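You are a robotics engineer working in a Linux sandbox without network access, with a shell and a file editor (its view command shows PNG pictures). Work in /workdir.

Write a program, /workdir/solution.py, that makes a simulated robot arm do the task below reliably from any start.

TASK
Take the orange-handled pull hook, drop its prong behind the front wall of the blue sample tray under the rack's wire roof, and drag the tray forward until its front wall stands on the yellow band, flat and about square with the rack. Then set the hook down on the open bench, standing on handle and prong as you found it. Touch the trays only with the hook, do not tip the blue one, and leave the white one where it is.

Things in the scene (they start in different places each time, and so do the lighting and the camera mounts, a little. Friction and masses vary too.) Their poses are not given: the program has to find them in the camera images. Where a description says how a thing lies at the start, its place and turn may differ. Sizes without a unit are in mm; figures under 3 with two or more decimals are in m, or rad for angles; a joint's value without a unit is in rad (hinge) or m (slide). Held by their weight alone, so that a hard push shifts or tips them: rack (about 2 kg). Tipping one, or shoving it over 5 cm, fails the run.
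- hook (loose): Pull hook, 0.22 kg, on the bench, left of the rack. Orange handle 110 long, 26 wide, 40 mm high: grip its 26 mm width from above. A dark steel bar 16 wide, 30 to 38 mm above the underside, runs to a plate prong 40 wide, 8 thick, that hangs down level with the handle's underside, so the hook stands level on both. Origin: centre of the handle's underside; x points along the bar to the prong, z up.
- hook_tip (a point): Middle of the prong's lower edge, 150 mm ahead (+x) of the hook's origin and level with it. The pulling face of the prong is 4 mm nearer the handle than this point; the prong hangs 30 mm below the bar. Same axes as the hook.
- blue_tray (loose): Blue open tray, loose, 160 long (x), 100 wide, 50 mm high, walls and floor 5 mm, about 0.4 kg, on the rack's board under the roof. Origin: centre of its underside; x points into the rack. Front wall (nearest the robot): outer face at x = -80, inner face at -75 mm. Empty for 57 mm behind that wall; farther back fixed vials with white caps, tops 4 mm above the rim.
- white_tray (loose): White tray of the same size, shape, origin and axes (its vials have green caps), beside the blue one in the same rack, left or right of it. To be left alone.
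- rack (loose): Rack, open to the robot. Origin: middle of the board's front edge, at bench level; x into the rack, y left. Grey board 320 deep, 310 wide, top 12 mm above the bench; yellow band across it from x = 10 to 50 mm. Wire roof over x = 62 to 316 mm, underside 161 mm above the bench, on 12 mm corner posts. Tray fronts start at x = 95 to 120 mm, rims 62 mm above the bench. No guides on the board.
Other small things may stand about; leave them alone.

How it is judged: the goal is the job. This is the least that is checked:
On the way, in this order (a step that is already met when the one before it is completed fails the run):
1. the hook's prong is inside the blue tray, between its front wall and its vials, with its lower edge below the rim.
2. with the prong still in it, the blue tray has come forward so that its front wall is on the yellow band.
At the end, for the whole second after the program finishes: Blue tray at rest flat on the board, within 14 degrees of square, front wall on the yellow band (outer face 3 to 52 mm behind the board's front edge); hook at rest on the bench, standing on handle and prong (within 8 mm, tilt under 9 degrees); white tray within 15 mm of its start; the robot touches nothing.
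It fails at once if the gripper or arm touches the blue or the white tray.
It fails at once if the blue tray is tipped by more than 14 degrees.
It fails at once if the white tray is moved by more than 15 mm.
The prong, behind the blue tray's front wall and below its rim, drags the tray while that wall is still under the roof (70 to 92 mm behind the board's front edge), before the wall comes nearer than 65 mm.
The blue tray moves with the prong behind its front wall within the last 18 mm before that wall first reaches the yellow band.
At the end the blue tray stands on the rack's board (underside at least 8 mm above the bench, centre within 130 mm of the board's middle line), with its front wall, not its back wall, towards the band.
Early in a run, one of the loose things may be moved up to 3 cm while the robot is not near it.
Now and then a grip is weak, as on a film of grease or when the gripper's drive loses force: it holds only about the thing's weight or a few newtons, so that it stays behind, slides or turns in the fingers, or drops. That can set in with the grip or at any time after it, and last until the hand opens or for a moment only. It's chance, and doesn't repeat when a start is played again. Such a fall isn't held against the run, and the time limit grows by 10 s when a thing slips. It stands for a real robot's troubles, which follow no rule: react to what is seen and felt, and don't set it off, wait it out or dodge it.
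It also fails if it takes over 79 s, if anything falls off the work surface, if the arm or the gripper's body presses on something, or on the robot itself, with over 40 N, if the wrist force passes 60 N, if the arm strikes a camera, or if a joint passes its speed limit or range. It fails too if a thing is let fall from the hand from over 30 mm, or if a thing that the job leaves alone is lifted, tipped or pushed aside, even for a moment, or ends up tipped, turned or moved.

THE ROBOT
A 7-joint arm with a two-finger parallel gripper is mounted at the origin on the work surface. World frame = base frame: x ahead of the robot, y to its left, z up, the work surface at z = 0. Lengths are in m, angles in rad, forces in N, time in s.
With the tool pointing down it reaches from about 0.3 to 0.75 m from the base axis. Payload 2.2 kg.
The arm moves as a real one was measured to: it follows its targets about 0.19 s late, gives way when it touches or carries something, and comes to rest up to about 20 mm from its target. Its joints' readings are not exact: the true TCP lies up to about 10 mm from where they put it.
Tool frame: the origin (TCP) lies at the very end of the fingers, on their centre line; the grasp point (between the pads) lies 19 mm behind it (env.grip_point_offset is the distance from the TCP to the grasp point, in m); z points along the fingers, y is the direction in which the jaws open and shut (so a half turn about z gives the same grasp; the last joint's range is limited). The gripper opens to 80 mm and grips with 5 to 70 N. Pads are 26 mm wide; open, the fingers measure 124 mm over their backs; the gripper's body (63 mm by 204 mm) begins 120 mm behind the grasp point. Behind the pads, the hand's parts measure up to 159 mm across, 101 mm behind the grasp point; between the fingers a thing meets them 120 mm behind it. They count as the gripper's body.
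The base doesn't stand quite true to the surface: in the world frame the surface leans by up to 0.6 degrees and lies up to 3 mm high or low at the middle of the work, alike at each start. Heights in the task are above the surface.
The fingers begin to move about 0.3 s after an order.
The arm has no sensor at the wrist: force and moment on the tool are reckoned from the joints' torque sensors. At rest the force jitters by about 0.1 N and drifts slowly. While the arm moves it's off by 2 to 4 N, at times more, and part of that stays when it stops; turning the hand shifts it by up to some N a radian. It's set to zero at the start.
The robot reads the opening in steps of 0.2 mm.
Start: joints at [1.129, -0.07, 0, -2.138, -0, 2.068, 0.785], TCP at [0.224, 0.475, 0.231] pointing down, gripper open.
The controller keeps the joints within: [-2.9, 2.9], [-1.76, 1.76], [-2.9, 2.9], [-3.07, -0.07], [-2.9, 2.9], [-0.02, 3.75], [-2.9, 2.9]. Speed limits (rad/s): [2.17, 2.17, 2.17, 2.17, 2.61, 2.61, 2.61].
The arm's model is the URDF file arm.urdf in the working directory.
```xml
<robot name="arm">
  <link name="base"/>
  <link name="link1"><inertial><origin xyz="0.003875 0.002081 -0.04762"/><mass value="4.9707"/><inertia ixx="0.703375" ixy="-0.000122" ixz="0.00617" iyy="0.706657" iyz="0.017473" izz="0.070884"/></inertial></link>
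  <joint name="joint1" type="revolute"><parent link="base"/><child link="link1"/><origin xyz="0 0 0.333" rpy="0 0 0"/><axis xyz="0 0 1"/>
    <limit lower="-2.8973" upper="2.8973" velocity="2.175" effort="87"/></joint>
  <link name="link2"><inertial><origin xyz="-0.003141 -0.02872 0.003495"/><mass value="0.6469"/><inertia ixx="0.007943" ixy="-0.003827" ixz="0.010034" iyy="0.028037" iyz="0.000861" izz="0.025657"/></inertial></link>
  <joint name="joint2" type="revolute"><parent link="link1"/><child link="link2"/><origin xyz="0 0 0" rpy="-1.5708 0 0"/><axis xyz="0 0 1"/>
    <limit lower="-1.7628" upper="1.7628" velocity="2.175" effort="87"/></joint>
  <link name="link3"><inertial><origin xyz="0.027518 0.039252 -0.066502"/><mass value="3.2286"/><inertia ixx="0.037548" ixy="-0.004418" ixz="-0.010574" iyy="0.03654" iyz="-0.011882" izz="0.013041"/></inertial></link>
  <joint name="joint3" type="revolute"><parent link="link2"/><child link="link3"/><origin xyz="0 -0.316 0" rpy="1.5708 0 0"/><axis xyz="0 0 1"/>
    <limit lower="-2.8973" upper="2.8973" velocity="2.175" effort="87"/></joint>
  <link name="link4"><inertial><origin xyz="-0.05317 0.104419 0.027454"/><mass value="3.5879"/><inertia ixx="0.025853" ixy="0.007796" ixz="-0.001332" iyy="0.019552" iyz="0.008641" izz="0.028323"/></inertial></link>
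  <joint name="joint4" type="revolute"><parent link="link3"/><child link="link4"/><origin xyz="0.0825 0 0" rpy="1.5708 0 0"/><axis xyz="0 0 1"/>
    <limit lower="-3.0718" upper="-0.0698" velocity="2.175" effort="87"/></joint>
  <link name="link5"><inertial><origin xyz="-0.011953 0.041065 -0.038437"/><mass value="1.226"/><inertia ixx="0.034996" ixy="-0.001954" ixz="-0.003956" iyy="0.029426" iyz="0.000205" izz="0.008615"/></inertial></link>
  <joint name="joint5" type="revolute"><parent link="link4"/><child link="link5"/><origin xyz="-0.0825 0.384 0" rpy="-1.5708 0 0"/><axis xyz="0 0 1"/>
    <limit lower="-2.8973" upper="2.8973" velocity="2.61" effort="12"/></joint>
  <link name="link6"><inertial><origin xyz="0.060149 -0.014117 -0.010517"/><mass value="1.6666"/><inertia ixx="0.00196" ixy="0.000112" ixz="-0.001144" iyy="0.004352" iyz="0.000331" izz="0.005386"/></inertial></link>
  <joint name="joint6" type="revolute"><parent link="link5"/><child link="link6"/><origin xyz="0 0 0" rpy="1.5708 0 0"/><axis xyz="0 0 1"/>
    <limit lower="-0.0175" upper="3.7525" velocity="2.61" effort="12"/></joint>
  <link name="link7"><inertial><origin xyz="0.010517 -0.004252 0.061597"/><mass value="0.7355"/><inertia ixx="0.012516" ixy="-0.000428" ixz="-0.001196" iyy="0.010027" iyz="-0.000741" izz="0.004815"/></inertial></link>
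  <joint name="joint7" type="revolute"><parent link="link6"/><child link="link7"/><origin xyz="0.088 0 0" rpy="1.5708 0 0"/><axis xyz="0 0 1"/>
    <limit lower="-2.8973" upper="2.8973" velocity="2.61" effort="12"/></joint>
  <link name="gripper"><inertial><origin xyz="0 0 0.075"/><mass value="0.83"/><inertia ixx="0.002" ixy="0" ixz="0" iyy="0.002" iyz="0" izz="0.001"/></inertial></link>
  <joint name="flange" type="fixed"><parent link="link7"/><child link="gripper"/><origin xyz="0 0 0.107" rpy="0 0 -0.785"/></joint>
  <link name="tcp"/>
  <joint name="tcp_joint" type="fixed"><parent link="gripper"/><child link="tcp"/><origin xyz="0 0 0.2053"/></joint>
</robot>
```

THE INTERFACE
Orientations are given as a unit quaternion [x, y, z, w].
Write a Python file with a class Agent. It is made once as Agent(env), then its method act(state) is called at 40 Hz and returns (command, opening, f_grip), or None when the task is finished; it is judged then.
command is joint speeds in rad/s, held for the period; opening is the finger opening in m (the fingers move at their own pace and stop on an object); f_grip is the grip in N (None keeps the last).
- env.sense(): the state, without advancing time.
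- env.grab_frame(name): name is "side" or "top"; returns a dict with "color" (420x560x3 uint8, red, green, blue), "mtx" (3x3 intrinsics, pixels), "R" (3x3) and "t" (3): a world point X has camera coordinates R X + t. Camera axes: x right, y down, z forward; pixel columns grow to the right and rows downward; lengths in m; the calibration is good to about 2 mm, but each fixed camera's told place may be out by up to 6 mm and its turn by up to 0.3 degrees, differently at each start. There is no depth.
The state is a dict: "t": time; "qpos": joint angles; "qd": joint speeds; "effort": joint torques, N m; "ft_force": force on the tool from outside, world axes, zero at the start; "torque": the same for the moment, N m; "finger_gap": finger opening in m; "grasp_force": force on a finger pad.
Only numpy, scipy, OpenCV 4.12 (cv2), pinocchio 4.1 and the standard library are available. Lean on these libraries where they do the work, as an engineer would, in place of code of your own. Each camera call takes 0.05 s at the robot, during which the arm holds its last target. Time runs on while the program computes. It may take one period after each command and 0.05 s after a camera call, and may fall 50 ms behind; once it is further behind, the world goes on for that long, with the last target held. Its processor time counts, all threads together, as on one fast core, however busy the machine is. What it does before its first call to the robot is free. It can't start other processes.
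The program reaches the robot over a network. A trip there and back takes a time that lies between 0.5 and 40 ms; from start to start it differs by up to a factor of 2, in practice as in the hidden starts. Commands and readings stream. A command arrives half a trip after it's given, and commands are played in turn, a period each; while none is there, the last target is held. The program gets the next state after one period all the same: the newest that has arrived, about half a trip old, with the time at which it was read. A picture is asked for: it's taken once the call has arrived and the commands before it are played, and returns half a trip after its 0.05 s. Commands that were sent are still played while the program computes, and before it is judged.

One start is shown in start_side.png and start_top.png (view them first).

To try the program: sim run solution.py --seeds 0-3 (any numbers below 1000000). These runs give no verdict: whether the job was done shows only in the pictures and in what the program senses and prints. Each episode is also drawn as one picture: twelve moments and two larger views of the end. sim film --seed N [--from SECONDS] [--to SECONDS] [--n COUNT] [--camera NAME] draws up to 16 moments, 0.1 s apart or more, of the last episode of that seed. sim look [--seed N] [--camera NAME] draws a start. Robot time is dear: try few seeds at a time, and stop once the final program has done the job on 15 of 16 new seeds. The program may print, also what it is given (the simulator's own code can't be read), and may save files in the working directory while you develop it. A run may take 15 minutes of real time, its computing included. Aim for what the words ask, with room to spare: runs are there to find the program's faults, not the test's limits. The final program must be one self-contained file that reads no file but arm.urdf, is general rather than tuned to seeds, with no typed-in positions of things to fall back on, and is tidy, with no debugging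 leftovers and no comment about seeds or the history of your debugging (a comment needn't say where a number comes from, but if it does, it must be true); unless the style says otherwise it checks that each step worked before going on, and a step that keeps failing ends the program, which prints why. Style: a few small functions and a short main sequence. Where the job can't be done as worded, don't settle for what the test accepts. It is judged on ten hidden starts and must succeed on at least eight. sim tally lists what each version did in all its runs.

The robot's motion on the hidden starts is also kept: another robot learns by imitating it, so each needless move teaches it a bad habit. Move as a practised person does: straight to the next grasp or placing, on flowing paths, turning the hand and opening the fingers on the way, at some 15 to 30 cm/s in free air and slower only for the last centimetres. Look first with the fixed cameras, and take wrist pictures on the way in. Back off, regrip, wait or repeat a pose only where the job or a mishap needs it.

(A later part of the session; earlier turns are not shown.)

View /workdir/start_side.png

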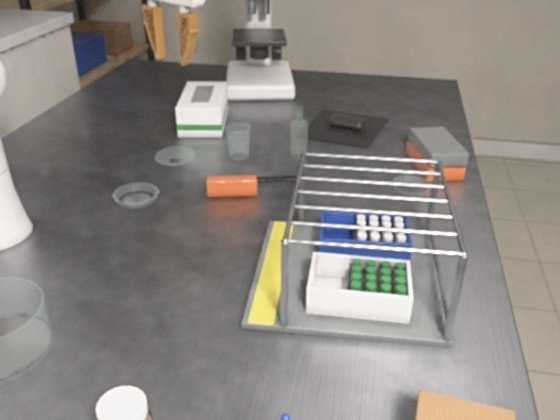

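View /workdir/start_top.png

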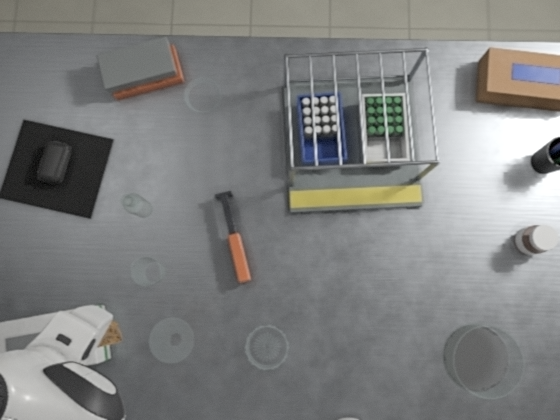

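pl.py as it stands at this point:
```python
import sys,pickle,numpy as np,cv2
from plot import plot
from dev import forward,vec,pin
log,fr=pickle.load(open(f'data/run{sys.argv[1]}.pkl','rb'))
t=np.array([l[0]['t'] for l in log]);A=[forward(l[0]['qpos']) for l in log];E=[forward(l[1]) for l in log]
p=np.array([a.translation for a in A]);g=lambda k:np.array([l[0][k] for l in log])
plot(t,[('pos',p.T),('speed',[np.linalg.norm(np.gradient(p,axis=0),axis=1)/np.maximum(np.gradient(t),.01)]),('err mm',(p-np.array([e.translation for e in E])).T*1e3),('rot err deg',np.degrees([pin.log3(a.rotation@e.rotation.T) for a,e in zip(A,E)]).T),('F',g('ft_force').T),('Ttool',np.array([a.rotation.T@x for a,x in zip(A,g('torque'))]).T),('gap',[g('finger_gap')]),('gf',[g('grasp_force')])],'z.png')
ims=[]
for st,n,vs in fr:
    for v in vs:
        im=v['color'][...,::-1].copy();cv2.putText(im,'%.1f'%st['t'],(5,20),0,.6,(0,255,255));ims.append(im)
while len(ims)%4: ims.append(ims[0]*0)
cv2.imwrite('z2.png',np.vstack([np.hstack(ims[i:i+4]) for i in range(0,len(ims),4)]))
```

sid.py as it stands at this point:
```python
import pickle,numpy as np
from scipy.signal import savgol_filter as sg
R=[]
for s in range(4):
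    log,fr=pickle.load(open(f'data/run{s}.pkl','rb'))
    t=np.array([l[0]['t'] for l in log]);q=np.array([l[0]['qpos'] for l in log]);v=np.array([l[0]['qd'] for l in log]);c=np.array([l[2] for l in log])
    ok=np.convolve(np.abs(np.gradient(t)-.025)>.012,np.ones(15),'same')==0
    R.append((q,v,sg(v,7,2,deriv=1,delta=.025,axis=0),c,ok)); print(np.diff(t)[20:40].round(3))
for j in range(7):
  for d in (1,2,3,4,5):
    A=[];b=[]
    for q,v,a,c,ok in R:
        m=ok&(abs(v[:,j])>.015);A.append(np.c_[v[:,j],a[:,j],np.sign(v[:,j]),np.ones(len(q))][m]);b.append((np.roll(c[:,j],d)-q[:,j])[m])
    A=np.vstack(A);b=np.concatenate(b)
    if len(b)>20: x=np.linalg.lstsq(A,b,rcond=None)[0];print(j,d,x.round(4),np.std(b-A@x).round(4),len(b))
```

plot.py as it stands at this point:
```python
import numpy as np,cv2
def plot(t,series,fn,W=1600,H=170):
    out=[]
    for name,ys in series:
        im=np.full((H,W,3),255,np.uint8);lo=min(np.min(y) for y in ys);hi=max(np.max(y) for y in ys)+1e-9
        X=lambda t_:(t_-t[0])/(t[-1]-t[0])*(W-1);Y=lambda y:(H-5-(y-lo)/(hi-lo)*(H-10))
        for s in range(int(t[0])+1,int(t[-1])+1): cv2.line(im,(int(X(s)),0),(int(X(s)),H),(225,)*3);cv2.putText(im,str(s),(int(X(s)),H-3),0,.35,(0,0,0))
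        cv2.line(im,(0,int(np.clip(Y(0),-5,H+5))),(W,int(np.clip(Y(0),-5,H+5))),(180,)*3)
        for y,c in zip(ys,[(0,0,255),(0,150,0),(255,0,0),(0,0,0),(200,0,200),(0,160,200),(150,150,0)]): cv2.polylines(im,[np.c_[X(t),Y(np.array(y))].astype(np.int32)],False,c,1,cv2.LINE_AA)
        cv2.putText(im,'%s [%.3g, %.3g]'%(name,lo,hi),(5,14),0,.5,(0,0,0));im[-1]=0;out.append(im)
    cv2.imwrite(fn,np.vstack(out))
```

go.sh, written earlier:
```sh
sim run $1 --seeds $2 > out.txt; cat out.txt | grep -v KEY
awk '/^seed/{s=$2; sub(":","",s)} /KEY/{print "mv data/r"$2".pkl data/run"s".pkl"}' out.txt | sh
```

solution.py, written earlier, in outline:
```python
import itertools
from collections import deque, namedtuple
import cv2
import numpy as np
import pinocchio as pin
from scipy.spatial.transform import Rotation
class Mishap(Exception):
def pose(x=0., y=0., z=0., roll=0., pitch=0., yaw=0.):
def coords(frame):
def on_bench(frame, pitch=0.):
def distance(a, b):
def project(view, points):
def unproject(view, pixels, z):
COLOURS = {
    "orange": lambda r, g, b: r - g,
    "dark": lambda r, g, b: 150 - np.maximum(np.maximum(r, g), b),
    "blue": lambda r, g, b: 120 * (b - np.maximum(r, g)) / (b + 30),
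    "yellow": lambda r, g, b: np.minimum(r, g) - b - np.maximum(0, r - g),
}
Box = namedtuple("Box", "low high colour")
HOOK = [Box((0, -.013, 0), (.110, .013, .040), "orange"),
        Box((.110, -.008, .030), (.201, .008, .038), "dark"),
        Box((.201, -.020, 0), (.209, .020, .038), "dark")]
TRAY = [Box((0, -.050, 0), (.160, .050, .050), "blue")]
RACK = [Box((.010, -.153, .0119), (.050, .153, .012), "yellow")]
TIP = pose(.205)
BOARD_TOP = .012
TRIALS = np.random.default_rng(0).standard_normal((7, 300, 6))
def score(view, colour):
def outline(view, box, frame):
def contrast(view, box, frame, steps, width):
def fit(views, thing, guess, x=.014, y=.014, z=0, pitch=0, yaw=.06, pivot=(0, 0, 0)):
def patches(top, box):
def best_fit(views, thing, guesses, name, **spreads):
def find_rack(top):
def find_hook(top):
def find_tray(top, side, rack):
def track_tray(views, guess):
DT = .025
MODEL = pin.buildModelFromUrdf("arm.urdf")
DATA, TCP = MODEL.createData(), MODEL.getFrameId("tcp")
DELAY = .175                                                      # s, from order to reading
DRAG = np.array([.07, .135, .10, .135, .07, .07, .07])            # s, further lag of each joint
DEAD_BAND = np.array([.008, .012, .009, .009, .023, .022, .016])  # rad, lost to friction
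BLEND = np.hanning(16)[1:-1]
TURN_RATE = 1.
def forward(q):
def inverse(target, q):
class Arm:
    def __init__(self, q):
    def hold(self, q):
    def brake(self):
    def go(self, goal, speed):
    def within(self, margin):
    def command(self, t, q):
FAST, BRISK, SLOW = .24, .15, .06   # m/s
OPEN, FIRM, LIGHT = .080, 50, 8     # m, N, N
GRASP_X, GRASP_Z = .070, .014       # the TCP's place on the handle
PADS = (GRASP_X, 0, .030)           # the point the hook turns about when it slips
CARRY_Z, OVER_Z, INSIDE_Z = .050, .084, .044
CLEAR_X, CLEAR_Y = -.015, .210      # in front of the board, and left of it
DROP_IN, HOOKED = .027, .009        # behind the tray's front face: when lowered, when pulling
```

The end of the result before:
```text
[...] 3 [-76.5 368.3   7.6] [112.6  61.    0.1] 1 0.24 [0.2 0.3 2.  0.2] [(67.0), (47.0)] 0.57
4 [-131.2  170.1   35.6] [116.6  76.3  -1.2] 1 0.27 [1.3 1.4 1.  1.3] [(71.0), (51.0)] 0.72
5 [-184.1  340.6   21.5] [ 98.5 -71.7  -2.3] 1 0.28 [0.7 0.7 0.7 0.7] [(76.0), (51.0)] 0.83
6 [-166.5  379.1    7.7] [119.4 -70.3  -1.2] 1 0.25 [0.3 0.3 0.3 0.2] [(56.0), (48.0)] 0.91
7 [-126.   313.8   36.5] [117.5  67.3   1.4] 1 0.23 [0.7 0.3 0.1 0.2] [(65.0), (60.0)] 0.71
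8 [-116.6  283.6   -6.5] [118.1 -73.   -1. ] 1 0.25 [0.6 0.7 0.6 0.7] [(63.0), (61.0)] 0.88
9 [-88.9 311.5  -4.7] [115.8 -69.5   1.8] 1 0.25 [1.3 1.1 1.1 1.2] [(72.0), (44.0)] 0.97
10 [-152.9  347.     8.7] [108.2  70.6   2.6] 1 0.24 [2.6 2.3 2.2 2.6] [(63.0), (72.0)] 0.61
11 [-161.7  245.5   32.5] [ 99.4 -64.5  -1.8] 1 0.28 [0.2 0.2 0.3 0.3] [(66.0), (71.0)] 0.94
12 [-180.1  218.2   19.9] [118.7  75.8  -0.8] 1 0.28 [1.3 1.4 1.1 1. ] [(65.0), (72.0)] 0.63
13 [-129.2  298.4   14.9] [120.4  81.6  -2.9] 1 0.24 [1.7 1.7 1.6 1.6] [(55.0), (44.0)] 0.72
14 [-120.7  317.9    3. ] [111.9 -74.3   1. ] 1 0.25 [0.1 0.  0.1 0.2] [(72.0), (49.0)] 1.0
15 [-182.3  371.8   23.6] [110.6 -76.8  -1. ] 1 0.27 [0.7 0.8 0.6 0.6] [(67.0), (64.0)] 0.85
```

```bash
cd /workdir; cat solution.py devtail.py > dev.py; sh go.sh dev.py 3-6; python3 pl.py 3
```

View /workdir/z.png

```text
seed 3: ran (17.52 s, 0.28 s of it while the program computed)
  peaks (forces smoothed over 0.04 s; joint_speed as a share of its limit): {'wrist_N': 3.9, 'joint_speed': 0.4}
  printed:
        2.4 hook 1 d [ 20.2 -18.8   0.   -0.   -2.6] 0.75 at [150.4 370.7   0.   -0.    5.2]
        3.6 rack 2 d [-0.   0.3 -0.   0.  -0.3] 0.93 at [-0.   0.3 -0.   0.  -0.3]
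        3.6 tray 2 d [ 0.2  2.1 -0.  -0.  -0.3] 0.61 at [112.5  63.9  12.   -0.    0.2]
        4.4 hook 1 d [-0.4 -4.4  0.   0.  -0. ] 0.64 at [149.2 367.4  -0.   -0.    5. ]
        5.0 hook 1 d [ -1.4 -10.6  -7.1   0.5  -0. ] 0.83 at [156.1 360.5  55.8  -0.8   5.3]
        7.0 hook 2 d [ 2.7  8.5 -3.9 -0.5 -0. ] 0.68 at [-13.4  63.6  59.1  -0.7  -0.5]
        7.0 rack 2 d [ 0.1  0.1 -0.   0.  -0. ] 0.93 at [ 0.1  0.1 -0.   0.  -0. ]
        7.0 tray 2 d [ 0.1  0.4 -0.  -0.  -0.3] 0.61 at [112.5  64.3  12.   -0.   -0.1]
        9.2 hook 1 d [-2.9  0.2 -0.5  0.2 -0. ] 0.84 at [130.7  68.9  32.    1.2   0. ]
       11.1 hook 1 d [-3.   0.3 -1.3  0.2  0. ] 0.76 at [35.1 65.6 43.5  0.1  0. ]
       11.1 tray 2 d [-42.2   6.2   0.    0.    1.4] 0.42 at [29.  70.5 12.   0.   1.4]
       11.9 hook 1 d [ 0.7 -2.7 -2.2 -0.4 -0. ] 0.75 at [52.  60.9 92.5 -1.1  0.1]
       16.0 hook 1 d [ -2.4 -10.9  -0.   -0.    0.1] 0.85 at [121.9 385.2  -0.   -0.    8.1]
       16.0 tray 2 d [-0.9 -2.4 -0.   0.   1.5] 0.47 at [28.1 68.1 12.   0.   2.9]
    Done: the tray is on the band and the hook stands on the bench.
seed 4: ran (15.75 s, 0.33 s of it while the program computed)
  peaks (forces smoothed over 0.04 s; joint_speed as a share of its limit): {'wrist_N': 14.05, 'joint_speed': 0.39}
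  printed:
        2.2 hook 1 d [-0.1  3.6  0.  -0.  -1.4] 0.72 at [ 35.6 288.5   0.   -0.   34.1]
        3.2 rack 2 d [-0.  -0.4  0.  -0.   0. ] 0.95 at [-0.  -0.4  0.  -0.   0. ]
        3.2 tray 2 d [ 0.   0.9  0.  -0.  -0.4] 0.74 at [116.6  78.2  12.   -0.   -1.5]
        4.0 hook 1 d [-0.8  6.  -0.  -0.   0. ] 0.68 at [ 32.7 296.7  -0.    0.   35.3]
        4.6 hook 1 d [-5.5 -7.9 -4.8  2.4  0. ] 0.74 at [ 39.2 291.7  44.7   1.4  35.3]
        5.8 hook 2 d [-5.  -3.1 -1.   1.5  0. ] 0.64 at [-18.7  71.9  59.3   1.    0. ]
        5.8 rack 2 d [-0.1  0.8 -0.   0.   0.1] 0.94 at [-0.1  0.8 -0.   0.   0.1]
        5.8 tray 2 d [-0.  -0.4 -0.  -0.   0.1] 0.74 at [116.8  76.8  12.   -0.   -1.5]
        8.0 hook 1 d [-0.8  1.1 -0.1  0.7 -0. ] 0.67 at [136.6  75.2  32.    1.6   0.2]
       10.0 hook 1 d [ 0.1  0.1 -0.5  0.5  0. ] 0.82 at [37.6 78.6 43.3  0.4  0.2]
       10.0 tray 2 d [-42.7  -2.4   0.    0.   -1.3] 0.64 at [30.7 74.4 12.   0.  -1.3]
       10.9 hook 1 d [ 1.1 -0.4 -2.1  0.3  0. ] 0.79 at [55.2 74.6 90.8 -0.4 -0.5]
       14.2 hook 1 d [ 5.8  9.9 -0.  -0.  -3.3] 0.76 at [ 40.4 291.7   0.   -0.   31.9]
       14.2 tray 2 d [ 2.7 -0.2  0.   0.  -0.1] 0.67 at [33.3 74.1 12.   0.  -1.4]
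    Done: the tray is on the band and the hook stands on the bench.
seed 5: ran (17.02 s, 0.27 s of it while the program computed)
  peaks (forces smoothed over 0.04 s; joint_speed as a share of its limit): {'wrist_N': 7.04, 'joint_speed': 0.31}
  printed:
        1.8 hook 1 d [-2.4  4.1  0.   0.  -1.1] 0.83 at [  4.6 415.3  -0.    0.   20.4]
        2.9 rack 2 d [-0.  -0.  -0.   0.   0.1] 0.94 at [-0.  -0.  -0.   0.   0.1]
        2.9 tray 2 d [-0.1  1.1 -0.  -0.  -0.6] 0.83 at [ 98.3 -70.9  12.   -0.   -3. ]
        3.6 hook 1 d [-5.3  7.1  0.  -0.  -0. ] 0.79 at [  2.5 423.1  -0.    0.   21.2]
        4.2 hook 1 d [ -0.8 -10.4  -6.2   2.3   0. ] 0.84 at [ 10.5 418.9  43.4   1.4  21.2]
        6.5 hook 2 d [ 3.9 -1.7 -1.8  1.3 -0. ] 0.65 at [-13.9 -75.4  55.2   1.3  -0.3]
        6.5 rack 2 d [ 0.2 -0.2 -0.  -0.  -0.1] 0.87 at [ 0.2 -0.2 -0.  -0.  -0.1]
        6.5 tray 2 d [-0.2  0.4 -0.  -0.  -0.1] 0.83 at [ 98.1 -70.1  12.   -0.   -2.9]
        8.6 hook 1 d [-3.   1.5 -0.5  0.   0. ] 0.81 at [114.9 -65.3  33.1   1.1   0.1]
       10.2 hook 1 d [-4.8  2.5 -2.   0.3  0. ] 0.77 at [ 34.9 -67.5  43.    0.1  -0. ]
       10.2 tray 2 d [-29.9   4.9  -0.   -0.   -2. ] 0.88 at [ 34.2 -65.2  12.   -0.   -2. ]
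       11.2 hook 1 d [ 1.1 -1.4 -1.5  0.2  0. ] 0.86 at [ 59.4 -70.5  91.3  -0.6   0.5]
       15.6 hook 1 d [ 0.6  8.3  0.  -0.  -2.9] 0.79 at [  5.8 409.8   0.   -0.   18.5]
       15.6 tray 2 d [ 0.1 -0.7 -0.  -0.   0.1] 0.93 at [ 34.2 -65.9  12.   -0.   -1.9]
    Done: the tray is on the band and the hook stands on the bench.
seed 6: ran (17.82 s, 0.28 s of it while the program computed)
  peaks (forces smoothed over 0.04 s; joint_speed as a share of its limit): {'wrist_N': 7.7, 'joint_speed': 0.3}
  printed:
        2.0 hook 1 d [ 0.  -1.3 -0.  -0.  -1.9] 0.87 at [ 37.9 398.8  -0.   -0.    5.8]
        3.1 rack 2 d [ 0.   0.1  0.   0.  -0.3] 0.94 at [ 0.   0.1  0.   0.  -0.3]
        3.1 tray 2 d [ 0.1  0.1 -0.  -0.  -0.1] 0.89 at [119.8 -69.6  12.   -0.   -1. ]
        3.8 hook 1 d [-1.3  1.3  0.  -0.   0. ] 0.80 at [ 34.6 410.7   0.   -0.    7.9]
        4.4 hook 1 d [-1.2 -8.4 -7.3  2.4  0. ] 0.87 at [ 40.6 407.6  42.8   1.5   7.9]
        6.8 hook 2 d [ 3.4  4.2 -0.4  1.  -0. ] 0.74 at [-14.8 -67.4  55.2   1.2  -0.2]
        6.8 rack 2 d [-0.1  0.4  0.  -0.   0. ] 0.94 at [-0.1  0.4  0.  -0.   0. ]
        6.8 tray 2 d [ 0.  -0.1  0.  -0.   0.1] 0.89 at [119.8 -70.1  12.   -0.   -0.9]
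        9.0 hook 1 d [-1.5  3.5 -1.4  0.4 -0. ] 0.77 at [139.2 -61.2  31.8   1.3   0.1]
       10.9 hook 1 d [-1.7  2.2 -1.8  0.3  0. ] 0.78 at [ 37.2 -68.1  42.6   0.2   0. ]
       10.9 tray 2 d [-42.8   6.7  -0.   -0.   -1.8] 0.82 at [ 32.1 -63.4  12.   -0.   -1.8]
       11.8 hook 1 d [ 1.4  0.7 -3.2  0.6  0. ] 0.89 at [ 57.3 -68.4  89.7  -0.3   0.5]
       16.4 hook 1 d [-0.7  3.3 -0.  -0.  -2.9] 0.91 at [ 33.2 394.4  -0.   -0.    5. ]
       16.4 tray 2 d [-0.   0.2 -0.   0.  -0.1] 0.88 at [ 32.1 -63.2  12.    0.   -1.9]
    Done: the tray is on the band and the hook stands on the bench.
seed 3 drawn, picture: /workdir/pics/film_39_3.png
seed 4 drawn, picture: /workdir/pics/film_39_4.png
seed 5 drawn, picture: /workdir/pics/film_39_5.png
seed 6 drawn, picture: /workdir/pics/film_39_6.png
4 run
```

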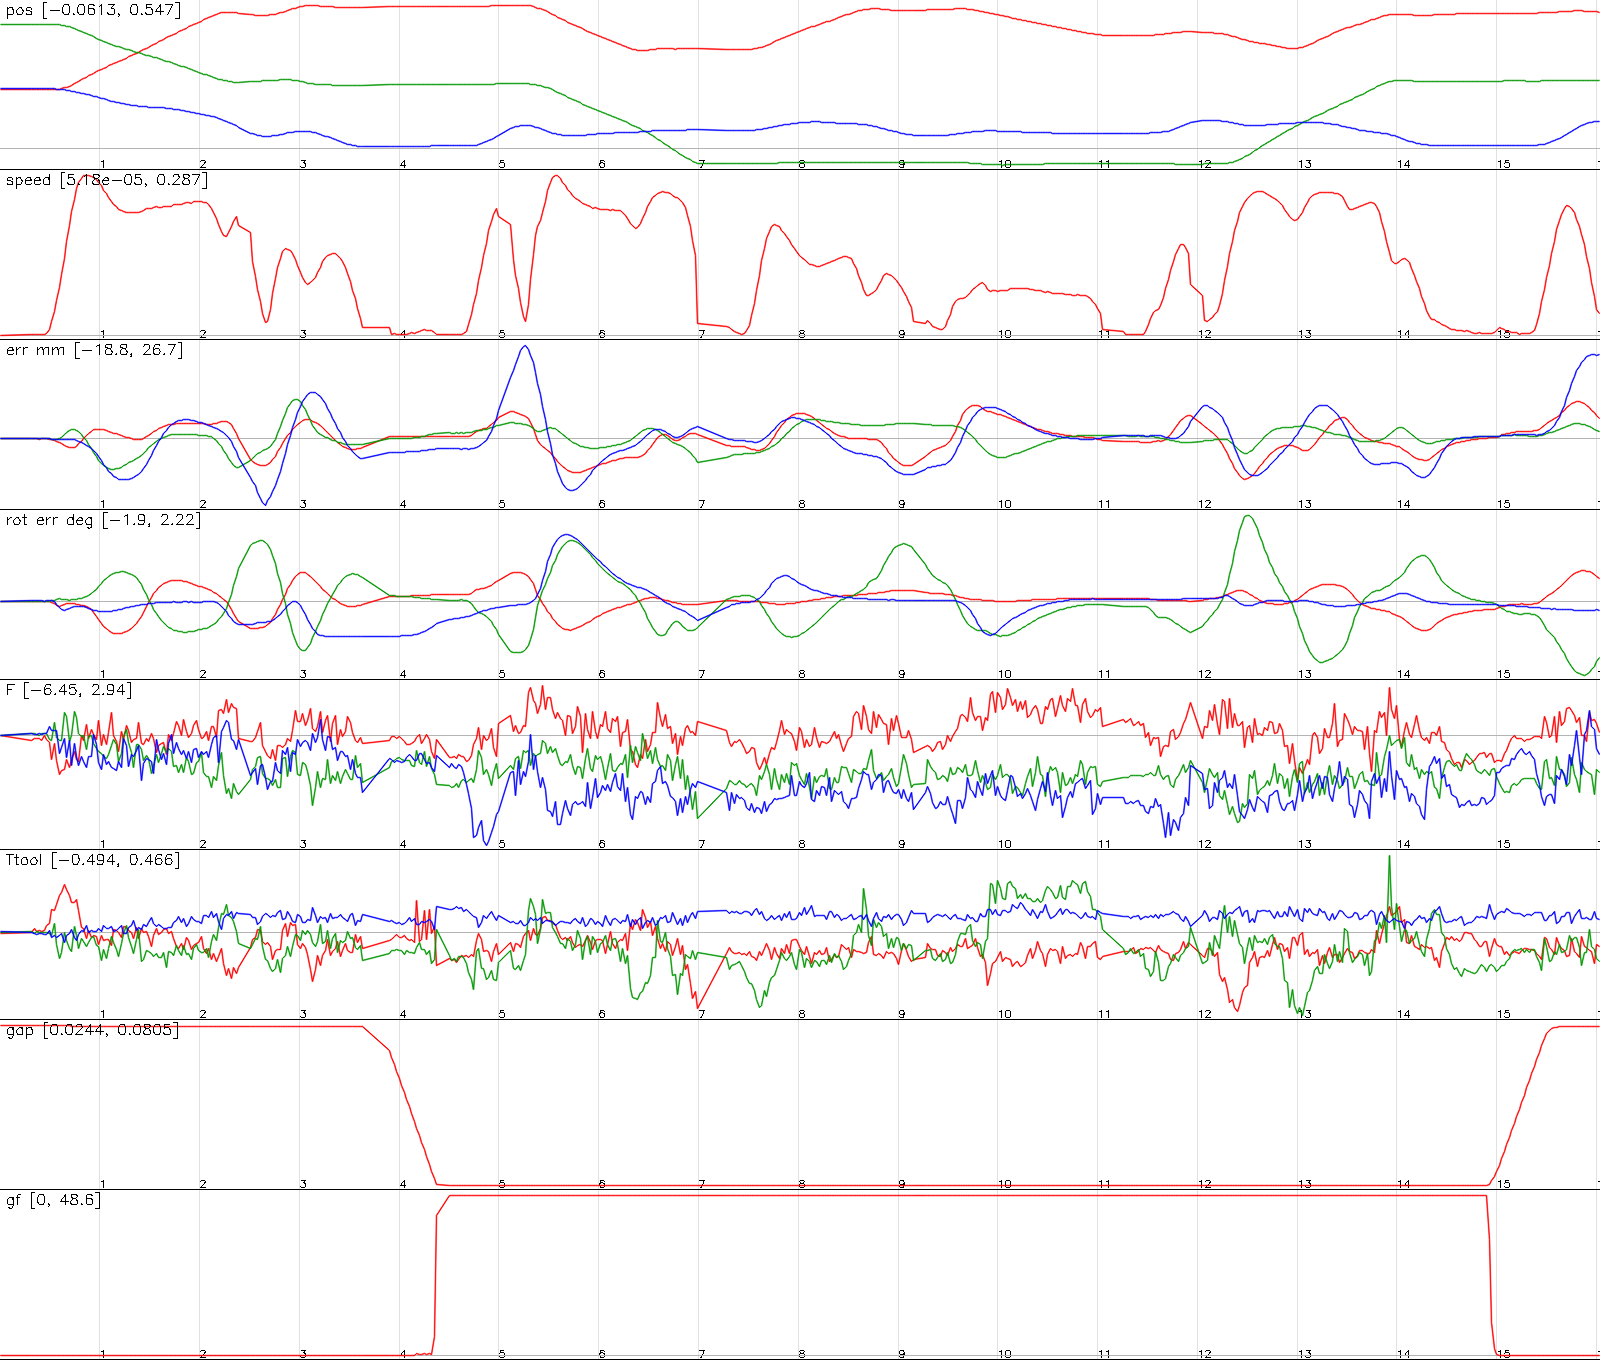

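```bash
cd /workdir; cat > sid.py <<'E'
import pickle,numpy as np,pinocchio as pin
from scipy.signal import savgol_filter as sg,lfilter
from solution import MODEL as M,DATA as D,TCP
np.set_printoptions(suppress=True,precision=2,linewidth=200)
R=[]
for s in range(7):
    log,fr=pickle.load(open(f'data/run{s}.pkl','rb'))
    t=np.array([l[0]['t'] for l in log]);q=np.array([l[0]['qpos'] for l in log]);v=np.array([l[0]['qd'] for l in log]);c=np.array([l[2] for l in log])
    ok=np.convolve(np.abs(np.gradient(t)-.025)>.012,np.r_[np.zeros(12),np.ones(17)],'same')==0;ok[:12]=0
    a=sg(v,5,2,deriv=1,delta=.025,axis=0);J=np.array([pin.computeFrameJacobian(M,D,x,TCP,pin.LOCAL_WORLD_ALIGNED) for x in q])
    tau=np.array([pin.rnea(M,D,x,y,z)-pin.computeGeneralizedGravity(M,D,x) for x,y,z in zip(q,v,a)])
    hold=np.array([l[0]['grasp_force']>10 for l in log]); ok&=J[:,0,0]*0+np.array([abs(l[0]['ft_force'][2])<5 for l in log])>0
    R.append((q,v,a,c,ok,J,tau,hold))
import itertools
for d,al in itertools.product((1,2,3,4,5),(0,.3,.5,.65)):
    A=[];b=[]
    for q,v,a,c,ok,J,tau,hold in R:
        cf=lfilter([1-al],[1,-al],c-c[0],axis=0)+c[0]
        e=np.roll(cf,d,0)-q;Jt,Jr=J[:,:3],J[:,3:]
        f=lambda J,x:np.einsum('nij,nik,nk->nj',J,J,x)
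        for j in (0,1,3,5,6):
            m=ok&(abs(v[:,j])>.02);I=np.eye(5)[(0,1,3,5,6).index(j)];w=1 if j<4 else 2
            # unknown: Kq Dq fric bias | Kx Kr Dx Dr
            row=np.c_[np.outer(e[:,j],I),np.outer(-v[:,j],I),np.outer(-np.sign(v[:,j]),I),np.outer(np.ones(len(q)),I),f(Jt,e)[:,j],f(Jr,e)[:,j],-f(Jt,v)[:,j],-f(Jr,v)[:,j],-np.outer(a[:,j],I)]
            y=tau[:,j]+hold*2.2*Jt[:,2,j]
            A.append(row[m]);b.append(y[m])
    A=np.vstack(A);b=np.concatenate(b)
    fix={0:40,1:30,2:25,3:25,4:10};fr=[i for i in range(A.shape[1]) if i not in fix]
    bb=b-A[:,:5]@list(fix.values());x=np.linalg.lstsq(A[:,fr],bb,rcond=None)[0]
    print(d,al,'%.3f'%np.std(bb-A[:,fr]@x),'Dq',x[:5],'f',x[5:10],'b',x[10:15],'X',x[15:19],'arm',x[19:])
E
python3 sid.py
```

```text
1 0 0.494 Dq [9.33 7.2  7.9  4.91 1.92] f [0.56 0.57 0.28 0.52 0.27] b [ 0.14 -0.12  0.46  0.13  0.06] X [69.74  7.65  4.03  1.82] arm [ 0.2  -0.08  0.48  0.47  0.29]
1 0.3 0.466 Dq [8.94 7.03 7.69 4.75 1.83] f [0.56 0.56 0.28 0.54 0.28] b [ 0.14 -0.08  0.42  0.13  0.06] X [78.06  8.68  5.04  1.97] arm [ 0.16 -0.11  0.45  0.43  0.27]
1 0.5 0.434 Dq [8.38 6.8  7.38 4.5  1.71] f [0.56 0.55 0.29 0.56 0.29] b [ 0.13 -0.03  0.38  0.12  0.06] X [89.36 10.05  6.19  2.13] arm [ 0.11 -0.15  0.41  0.37  0.24]
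1 0.65 0.399 Dq [7.52 6.4  6.9  4.09 1.52] f [0.56 0.54 0.3  0.58 0.31] b [0.12 0.04 0.31 0.11 0.07] X [105.5   11.75   7.31   2.24] arm [ 0.03 -0.22  0.34  0.3   0.21]
2 0 0.429 Dq [8.38 6.83 7.38 4.55 1.74] f [0.55 0.55 0.3  0.55 0.29] b [ 0.13 -0.02  0.37  0.12  0.06] X [90.73  9.86  6.67  2.1 ] arm [ 0.1  -0.15  0.41  0.37  0.24]
2 0.3 0.405 Dq [7.95 6.65 7.15 4.35 1.64] f [0.55 0.55 0.31 0.57 0.3 ] b [0.12 0.03 0.33 0.12 0.07] X [100.99  11.05   7.68   2.24] arm [ 0.06 -0.18  0.38  0.32  0.22]
2 0.5 0.380 Dq [7.35 6.4  6.82 4.07 1.51] f [0.56 0.54 0.32 0.59 0.31] b [0.12 0.08 0.28 0.11 0.07] X [114.39  12.41   8.72   2.33] arm [ 0.   -0.22  0.33  0.27  0.19]
2 0.65 0.356 Dq [6.42 5.98 6.31 3.62 1.31] f [0.56 0.52 0.33 0.61 0.32] b [0.11 0.15 0.21 0.1  0.07] X [132.26  13.75   9.43   2.28] arm [-0.07 -0.3   0.25  0.2   0.15]
3 0 0.374 Dq [7.34 6.42 6.82 4.11 1.53] f [0.55 0.54 0.33 0.6  0.31] b [0.11 0.09 0.27 0.11 0.07] X [116.74  12.29   9.35   2.32] arm [-0.01 -0.22  0.33  0.26  0.18]
3 0.3 0.357 Dq [6.87 6.23 6.57 3.88 1.44] f [0.56 0.54 0.35 0.62 0.32] b [0.11 0.14 0.22 0.1  0.07] X [128.59  13.33  10.24   2.37] arm [-0.05 -0.25  0.29  0.22  0.16]
3 0.5 0.343 Dq [6.22 5.95 6.22 3.57 1.3 ] f [0.57 0.53 0.36 0.63 0.32] b [0.1  0.19 0.17 0.1  0.07] X [142.94  14.25  10.94   2.33] arm [-0.11 -0.31  0.23  0.18  0.12]
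3 0.65 0.335 Dq [5.23 5.5  5.7  3.09 1.1 ] f [0.58 0.51 0.36 0.65 0.33] b [0.09 0.25 0.12 0.09 0.07] X [159.63  14.76  10.77   2.08] arm [-0.2  -0.4   0.13  0.12  0.08]
4 0 0.339 Dq [6.19 5.96 6.21 3.59 1.32] f [0.56 0.54 0.37 0.64 0.32] b [0.1  0.2  0.16 0.1  0.07] X [145.55  14.03  11.65   2.3 ] arm [-0.13 -0.3   0.22  0.17  0.11]
4 0.3 0.333 Dq [5.67 5.74 5.94 3.35 1.22] f [0.57 0.53 0.38 0.65 0.33] b [0.09 0.24 0.12 0.1  0.07] X [157.01  14.46  12.13   2.21] arm [-0.19 -0.35  0.16  0.14  0.08]
4 0.5 0.333 Dq [4.99 5.44 5.59 3.02 1.08] f [0.58 0.52 0.38 0.66 0.33] b [0.08 0.28 0.09 0.09 0.07] X [168.69  14.59  11.98   2.01] arm [-0.26 -0.41  0.08  0.1   0.05]
4 0.65 0.340 Dq [4.   4.97 5.05 2.52 0.88] f [0.59 0.49 0.37 0.66 0.32] b [0.08 0.31 0.06 0.09 0.07] X [178.58  14.28  10.33   1.64] arm [-0.35 -0.52 -0.03  0.06  0.03]
5 0 0.336 Dq [4.94 5.43 5.56 3.03 1.1 ] f [0.58 0.52 0.39 0.67 0.32] b [0.08 0.28 0.09 0.1  0.07] X [169.44  13.92  12.57   1.93] arm [-0.29 -0.42  0.06  0.1   0.04]
5 0.3 0.343 Dq [4.42 5.2  5.3  2.78 1.  ] f [0.58 0.51 0.39 0.67 0.32] b [0.08 0.3  0.07 0.1  0.07] X [175.83  13.71  12.08   1.74] arm [-0.36 -0.48 -0.01  0.08  0.02]
5 0.5 0.353 Dq [3.77 4.89 4.94 2.43 0.87] f [0.59 0.48 0.38 0.66 0.31] b [0.08 0.31 0.06 0.11 0.07] X [179.1   13.29  10.57   1.48] arm [-0.44 -0.56 -0.11  0.05 -0.  ]
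5 0.65 0.366 Dq [2.85 4.4  4.41 1.91 0.66] f [0.58 0.44 0.35 0.65 0.3 ] b [0.08 0.31 0.08 0.11 0.06] X [177.85  12.74   7.45   1.12] arm [-0.52 -0.67 -0.21  0.03 -0.02]
```

```bash
cd /workdir; cat > model.py <<'E'
import pickle,numpy as np,pinocchio as pin
from solution import MODEL as M,DATA as D,TCP
H=.0125
def mats(q):
    J=pin.computeFrameJacobian(M,D,q,TCP,pin.LOCAL_WORLD_ALIGNED);m=pin.crba(M,D,q);m=np.triu(m)+np.triu(m,1).T
    return J[:3].T@J[:3],J[3:].T@J[3:],m,J[2].copy(),pin.computeGeneralizedGravity(M,D,q).copy(),J[:3].copy()
def step(p,q,v,c,mt,hold):
    # batched over first axis of p
    A,B,m,jz,g,_=mt;I=np.eye(7)
    K=p[:,0:7,None]*I+p[:,21,None,None]*A+p[:,22,None,None]*B
    Dm=p[:,7:14,None]*I+p[:,23,None,None]*A+p[:,24,None,None]*B
    m=m+p[:,25,None,None]*I;f=p[:,14:21]+p[:,28,None]*abs(g)*.01
    rhs=(m@v[...,None]+H*K@(c-q)[...,None])[...,0]+H*(-2.2*hold*jz+(p[:,29,None]-1)*.01*g)
    L=m+H*Dm+H*H*K;w=v
    for _ in range(3): w=np.linalg.solve(L+H*(f/np.maximum(abs(w),4e-3))[...,None]*I,rhs[...,None])[...,0]
    return q+H*w,w
if __name__=='__main__':
    from scipy.optimize import least_squares
    np.set_printoptions(suppress=True,precision=3,linewidth=200)
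    runs=[]
    for s in(0,1,3,5):
        log,_=pickle.load(open(f'data/run{s}.pkl','rb'));log=[l for l in log if l[0]['t']<13.]
        t=np.array([l[0]['t'] for l in log]);q=np.array([l[0]['qpos'] for l in log]);c=np.array([l[2] for l in log]);h=np.array([l[0]['grasp_force']>10 and l[0]['t']>5 for l in log])
        T=np.arange(0,t[-1],H);ip=lambda y,TT=T:np.array([np.interp(TT,t,y[:,j]) for j in range(7)]).T
        Q=ip(q);tt=np.c_[t,t+.0249].ravel();cc=np.stack([np.r_[c[:1],c[:-1]],c],1).reshape(-1,7);tt=np.maximum.accumulate(tt)
        runs.append((T,Q,tt,cc,[mats(x) for x in Q],np.interp(T,t,h*1.)))
    def sim(P):
        out=[]
        for T,Q,tt,cc,mt,h in runs:
            C=np.stack([np.array([np.interp(T-p[26],tt,cc[:,j]) for j in range(7)]).T for p in P],1)
            q=np.tile(Q[0],(len(P),1));v=q*0;cf=q.copy();E=[]
            for k in range(len(T)):
                if k%4==0: e=q-Q[k];E.append(np.c_[e*500,e@mt[k][5].T*1e3])
                cf+=(C[k]-cf)*(H/(H+P[:,27,None]));q,v=step(P,q,v,cf,mt[k],h[k])
            out.append(np.concatenate(E,1))
        return np.concatenate(out,1)
    p0=np.r_[40,30,50,25,35,25,10, 5.6,5.7,5,5.9,3,3.3,1.2, .57,.53,.5,.38,.6,.65,.33, 160,14,12,2.2,.1,.07,.02,.3,1]
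    x=np.zeros(len(p0))
    for it in range(14):
        R=sim(p0*np.exp(np.vstack([x,x+.03*np.eye(len(x))])));J=((R[1:]-R[0])/.03).T
        r=R[0].reshape(-1,10);print(it,r.std(0))
        x=x-np.clip(np.linalg.solve(J.T@J+330*np.eye(len(x)),J.T@R[0]+30*x),-.4,.4)
    p=p0*np.exp(x);print(p);np.save('p.npy',p)
E
time OMP_NUM_THREADS=1 python3 model.py
```

```text
0 [2.783 2.639 2.044 3.206 2.925 3.069 2.943 1.992 2.686 2.581]
1 [1.584 1.91  1.267 1.736 2.712 1.511 2.031 1.749 1.684 1.751]
2 [1.521 1.79  0.965 1.638 2.597 1.272 1.874 1.658 1.6   1.603]
3 [1.552 1.896 1.034 1.666 2.52  1.291 2.027 1.732 1.563 1.688]
4 [1.531 1.978 1.038 1.712 1.958 1.332 1.835 1.776 1.545 1.742]
5 [1.521 2.069 1.049 1.742 1.092 1.372 1.596 1.809 1.513 1.789]
6 [1.519 2.137 1.071 1.774 1.021 1.409 1.499 1.843 1.531 1.834]
7 [1.517 2.17  1.076 1.787 0.997 1.428 1.49  1.858 1.541 1.858]
8 [1.519 2.188 1.075 1.793 0.998 1.438 1.496 1.862 1.542 1.873]
9 [1.52  2.195 1.076 1.796 1.002 1.442 1.503 1.864 1.542 1.881]
10 [1.52  2.191 1.076 1.795 1.01  1.441 1.507 1.865 1.54  1.883]
11 [1.52  2.188 1.076 1.795 1.019 1.441 1.513 1.865 1.538 1.882]
12 [1.521 2.187 1.077 1.794 1.029 1.441 1.518 1.864 1.536 1.883]
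13 [1.521 2.187 1.078 1.794 1.041 1.441 1.524 1.863 1.535 1.883]
[ 29.745  14.584  15.13   32.611 103.067  27.315  19.499   3.786   3.321   1.835   6.2     1.722   2.561   2.179   0.622   0.456   0.578   0.388   3.399   0.854   0.568 258.753  24.9    24.384
   3.547   0.014   0.075   0.007   0.879   0.023]

real	0m17.122s
user	0m15.299s
sys	0m0.212s
```

```bash
cd /workdir; cat > tune.py <<'E'
import numpy as np,solution as S,pinocchio as pin
from solution import pose,TIP
from model import *
np.set_printoptions(suppress=True,precision=3,linewidth=200)
PP=np.load('p.npy');PP[4]=35;PP[18]=.8
def ref(hook,rack,ty):
    a=S.Arm(np.array([1.129,-.065,0,-2.138,0,2.068,.785]));G=pose(.07,0,.014,roll=np.pi);W=[];hold=[0]
    def run(m,stall):
        while not a.within(m): a.command(len(W)*.025,a.expected);W.append((a.sent[-1][1],0,hold[0]))
        W.extend([(W[-1][0],1,hold[0])]*stall)
    st=lambda x,y,z,v:a.go(rack*pose(x,y,z)*TIP.inverse()*G,v);up=lambda z:pose(z=z)*hook*G
    def rest(n):
        for _ in range(n): a.command(len(W)*.025,a.expected);W.append((a.sent[-1][1],0,hold[0]))
    a.go(up(.1),.24);a.go(up(.05),.15);run(.03,4);a.go(up(0),.09);run(.001,10);rest(20);hold[0]=1
    a.go(up(.05),.15);run(.025,4);st(-.015,.21,.05,.24);st(-.015,ty,.06,.24);run(.006,10);st(.06,ty,.084,.15);st(.137,ty,.084,.15);st(.137,ty,.044,.08);run(.005,4)
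    st(.039,ty,.044,.07);run(.002,10);st(.047,ty,.048,.06);st(.047,ty,.084,.15);run(.008,4);st(-.015,.21,.084,.24);a.go(up(.05),.24);a.go(up(.02),.15);a.go(up(0),.06);run(.001,0);rest(15);hold[0]=0;a.go(up(.07),.15);run(.002,10)
    Js=[]
    for w,_,_ in W:
        J=pin.computeFrameJacobian(M,D,w,TCP,pin.LOCAL_WORLD_ALIGNED).copy();r=S.forward(w).rotation[:,0]*.135;Js.append(np.vstack([J[:3],J[:3]-pin.skew(r)@J[3:]]))
    return W,[mats(w[0]) for w in W],Js
REF=[ref(pose(.45,.26,yaw=.15),pose(.53,-.11),.07),ref(pose(.32,.3,yaw=.5),pose(.48,-.06,yaw=-.1),-.07)]
def sim(X):
    out=[];n=len(X);P=np.tile(PP,(n,1));tr=[]
    drag,db,ki,kp,lag,gain=X[:,:7],X[:,7:14],X[:,14:15],X[:,15:16],X[:,16:17],X[:,17:18]
    for W,mt,Js in REF:
        q=np.tile(W[0][0],(n,1));v=q*0;lead=q*0;trim=q*0;ex=q.copy();hist=[q.copy()]*8;qm=q.copy()
        for k,(w,stall,h) in enumerate(W):
            ex=ex+(W[max(k-5,0)][0]-ex)*(.025/(.025+lag))
            ch=w-W[max(k-1,0)][0]
            if not stall:
                lead=np.clip(lead+gain*ch,-db,db);trim=np.clip(trim+ki*.025*(ex-qm),-.03,.03);c=w+drag*ch/.025+lead+trim+kp*(ex-qm)
            hist.append(c);out.append((qm-ex)@Js[k].T*1e3);qm=q
            q,v=step(P,q,v,(hist[-4]+hist[-5])/2*1,mt[k],h);q,v=step(P,q,v,hist[-4],mt[k],h)
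    return np.stack(out,1)
x0=np.r_[0,.04,0,.04,0,0,0,.008,.012,.009,.009,.023,.022,.016,1.5,0,.1,4]
sc=np.r_[[.04]*7,[.008]*7,1,.3,.05,3]
def rep(x):
    E=sim(x[None])[0];print(x,'\n rms',np.sqrt((E**2).mean(0)),'max',abs(E).max(0));return E
E0=rep(np.r_[S.DRAG,S.DEAD_BAND,1.5,0,.05,4]);rep(x0)
x=x0.copy()
for it in range(15):
    R=sim(np.vstack([x,x+.05*np.diag(sc)])).reshape(len(x)+1,-1);J=((R[1:]-R[0])/.05).T
    x=x-sc*np.clip(np.linalg.solve(J.T@J+1200*np.eye(len(x)),J.T@R[0]+200*(x-x0)/sc),-.5,.5)
E=rep(x)
from plot import plot
plot(np.arange(len(E))*.025,[('old tip',E0[:,3:].T),('tcp',E[:,:3].T),('tip',E[:,3:].T)],'z.png',H=250)
E
OMP_NUM_THREADS=1 python3 tune.py
```

View /workdir/z.png

```text
[0.07  0.135 0.1   0.135 0.07  0.07  0.07  0.008 0.012 0.009 0.009 0.023 0.022 0.016 1.5   0.    0.05  4.   ] 
 rms [3.821 3.629 7.788 3.854 3.819 9.463] max [13.776 11.059 26.711 13.916 11.597 29.693]
[0.    0.04  0.    0.04  0.    0.    0.    0.008 0.012 0.009 0.009 0.023 0.022 0.016 1.5   0.    0.1   4.   ] 
 rms [4.42  4.145 6.515 4.477 4.758 7.934] max [13.904 12.884 20.494 13.904 15.407 23.191]
[0.021 0.095 0.    0.065 0.    0.068 0.001 0.001 0.001 0.009 0.002 0.023 0.008 0.01  0.727 0.871 0.112 0.3  ] 
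 rms [1.911 2.127 3.513 1.951 2.195 3.978] max [ 6.195  8.284 13.022  6.204  9.153 14.673]
```

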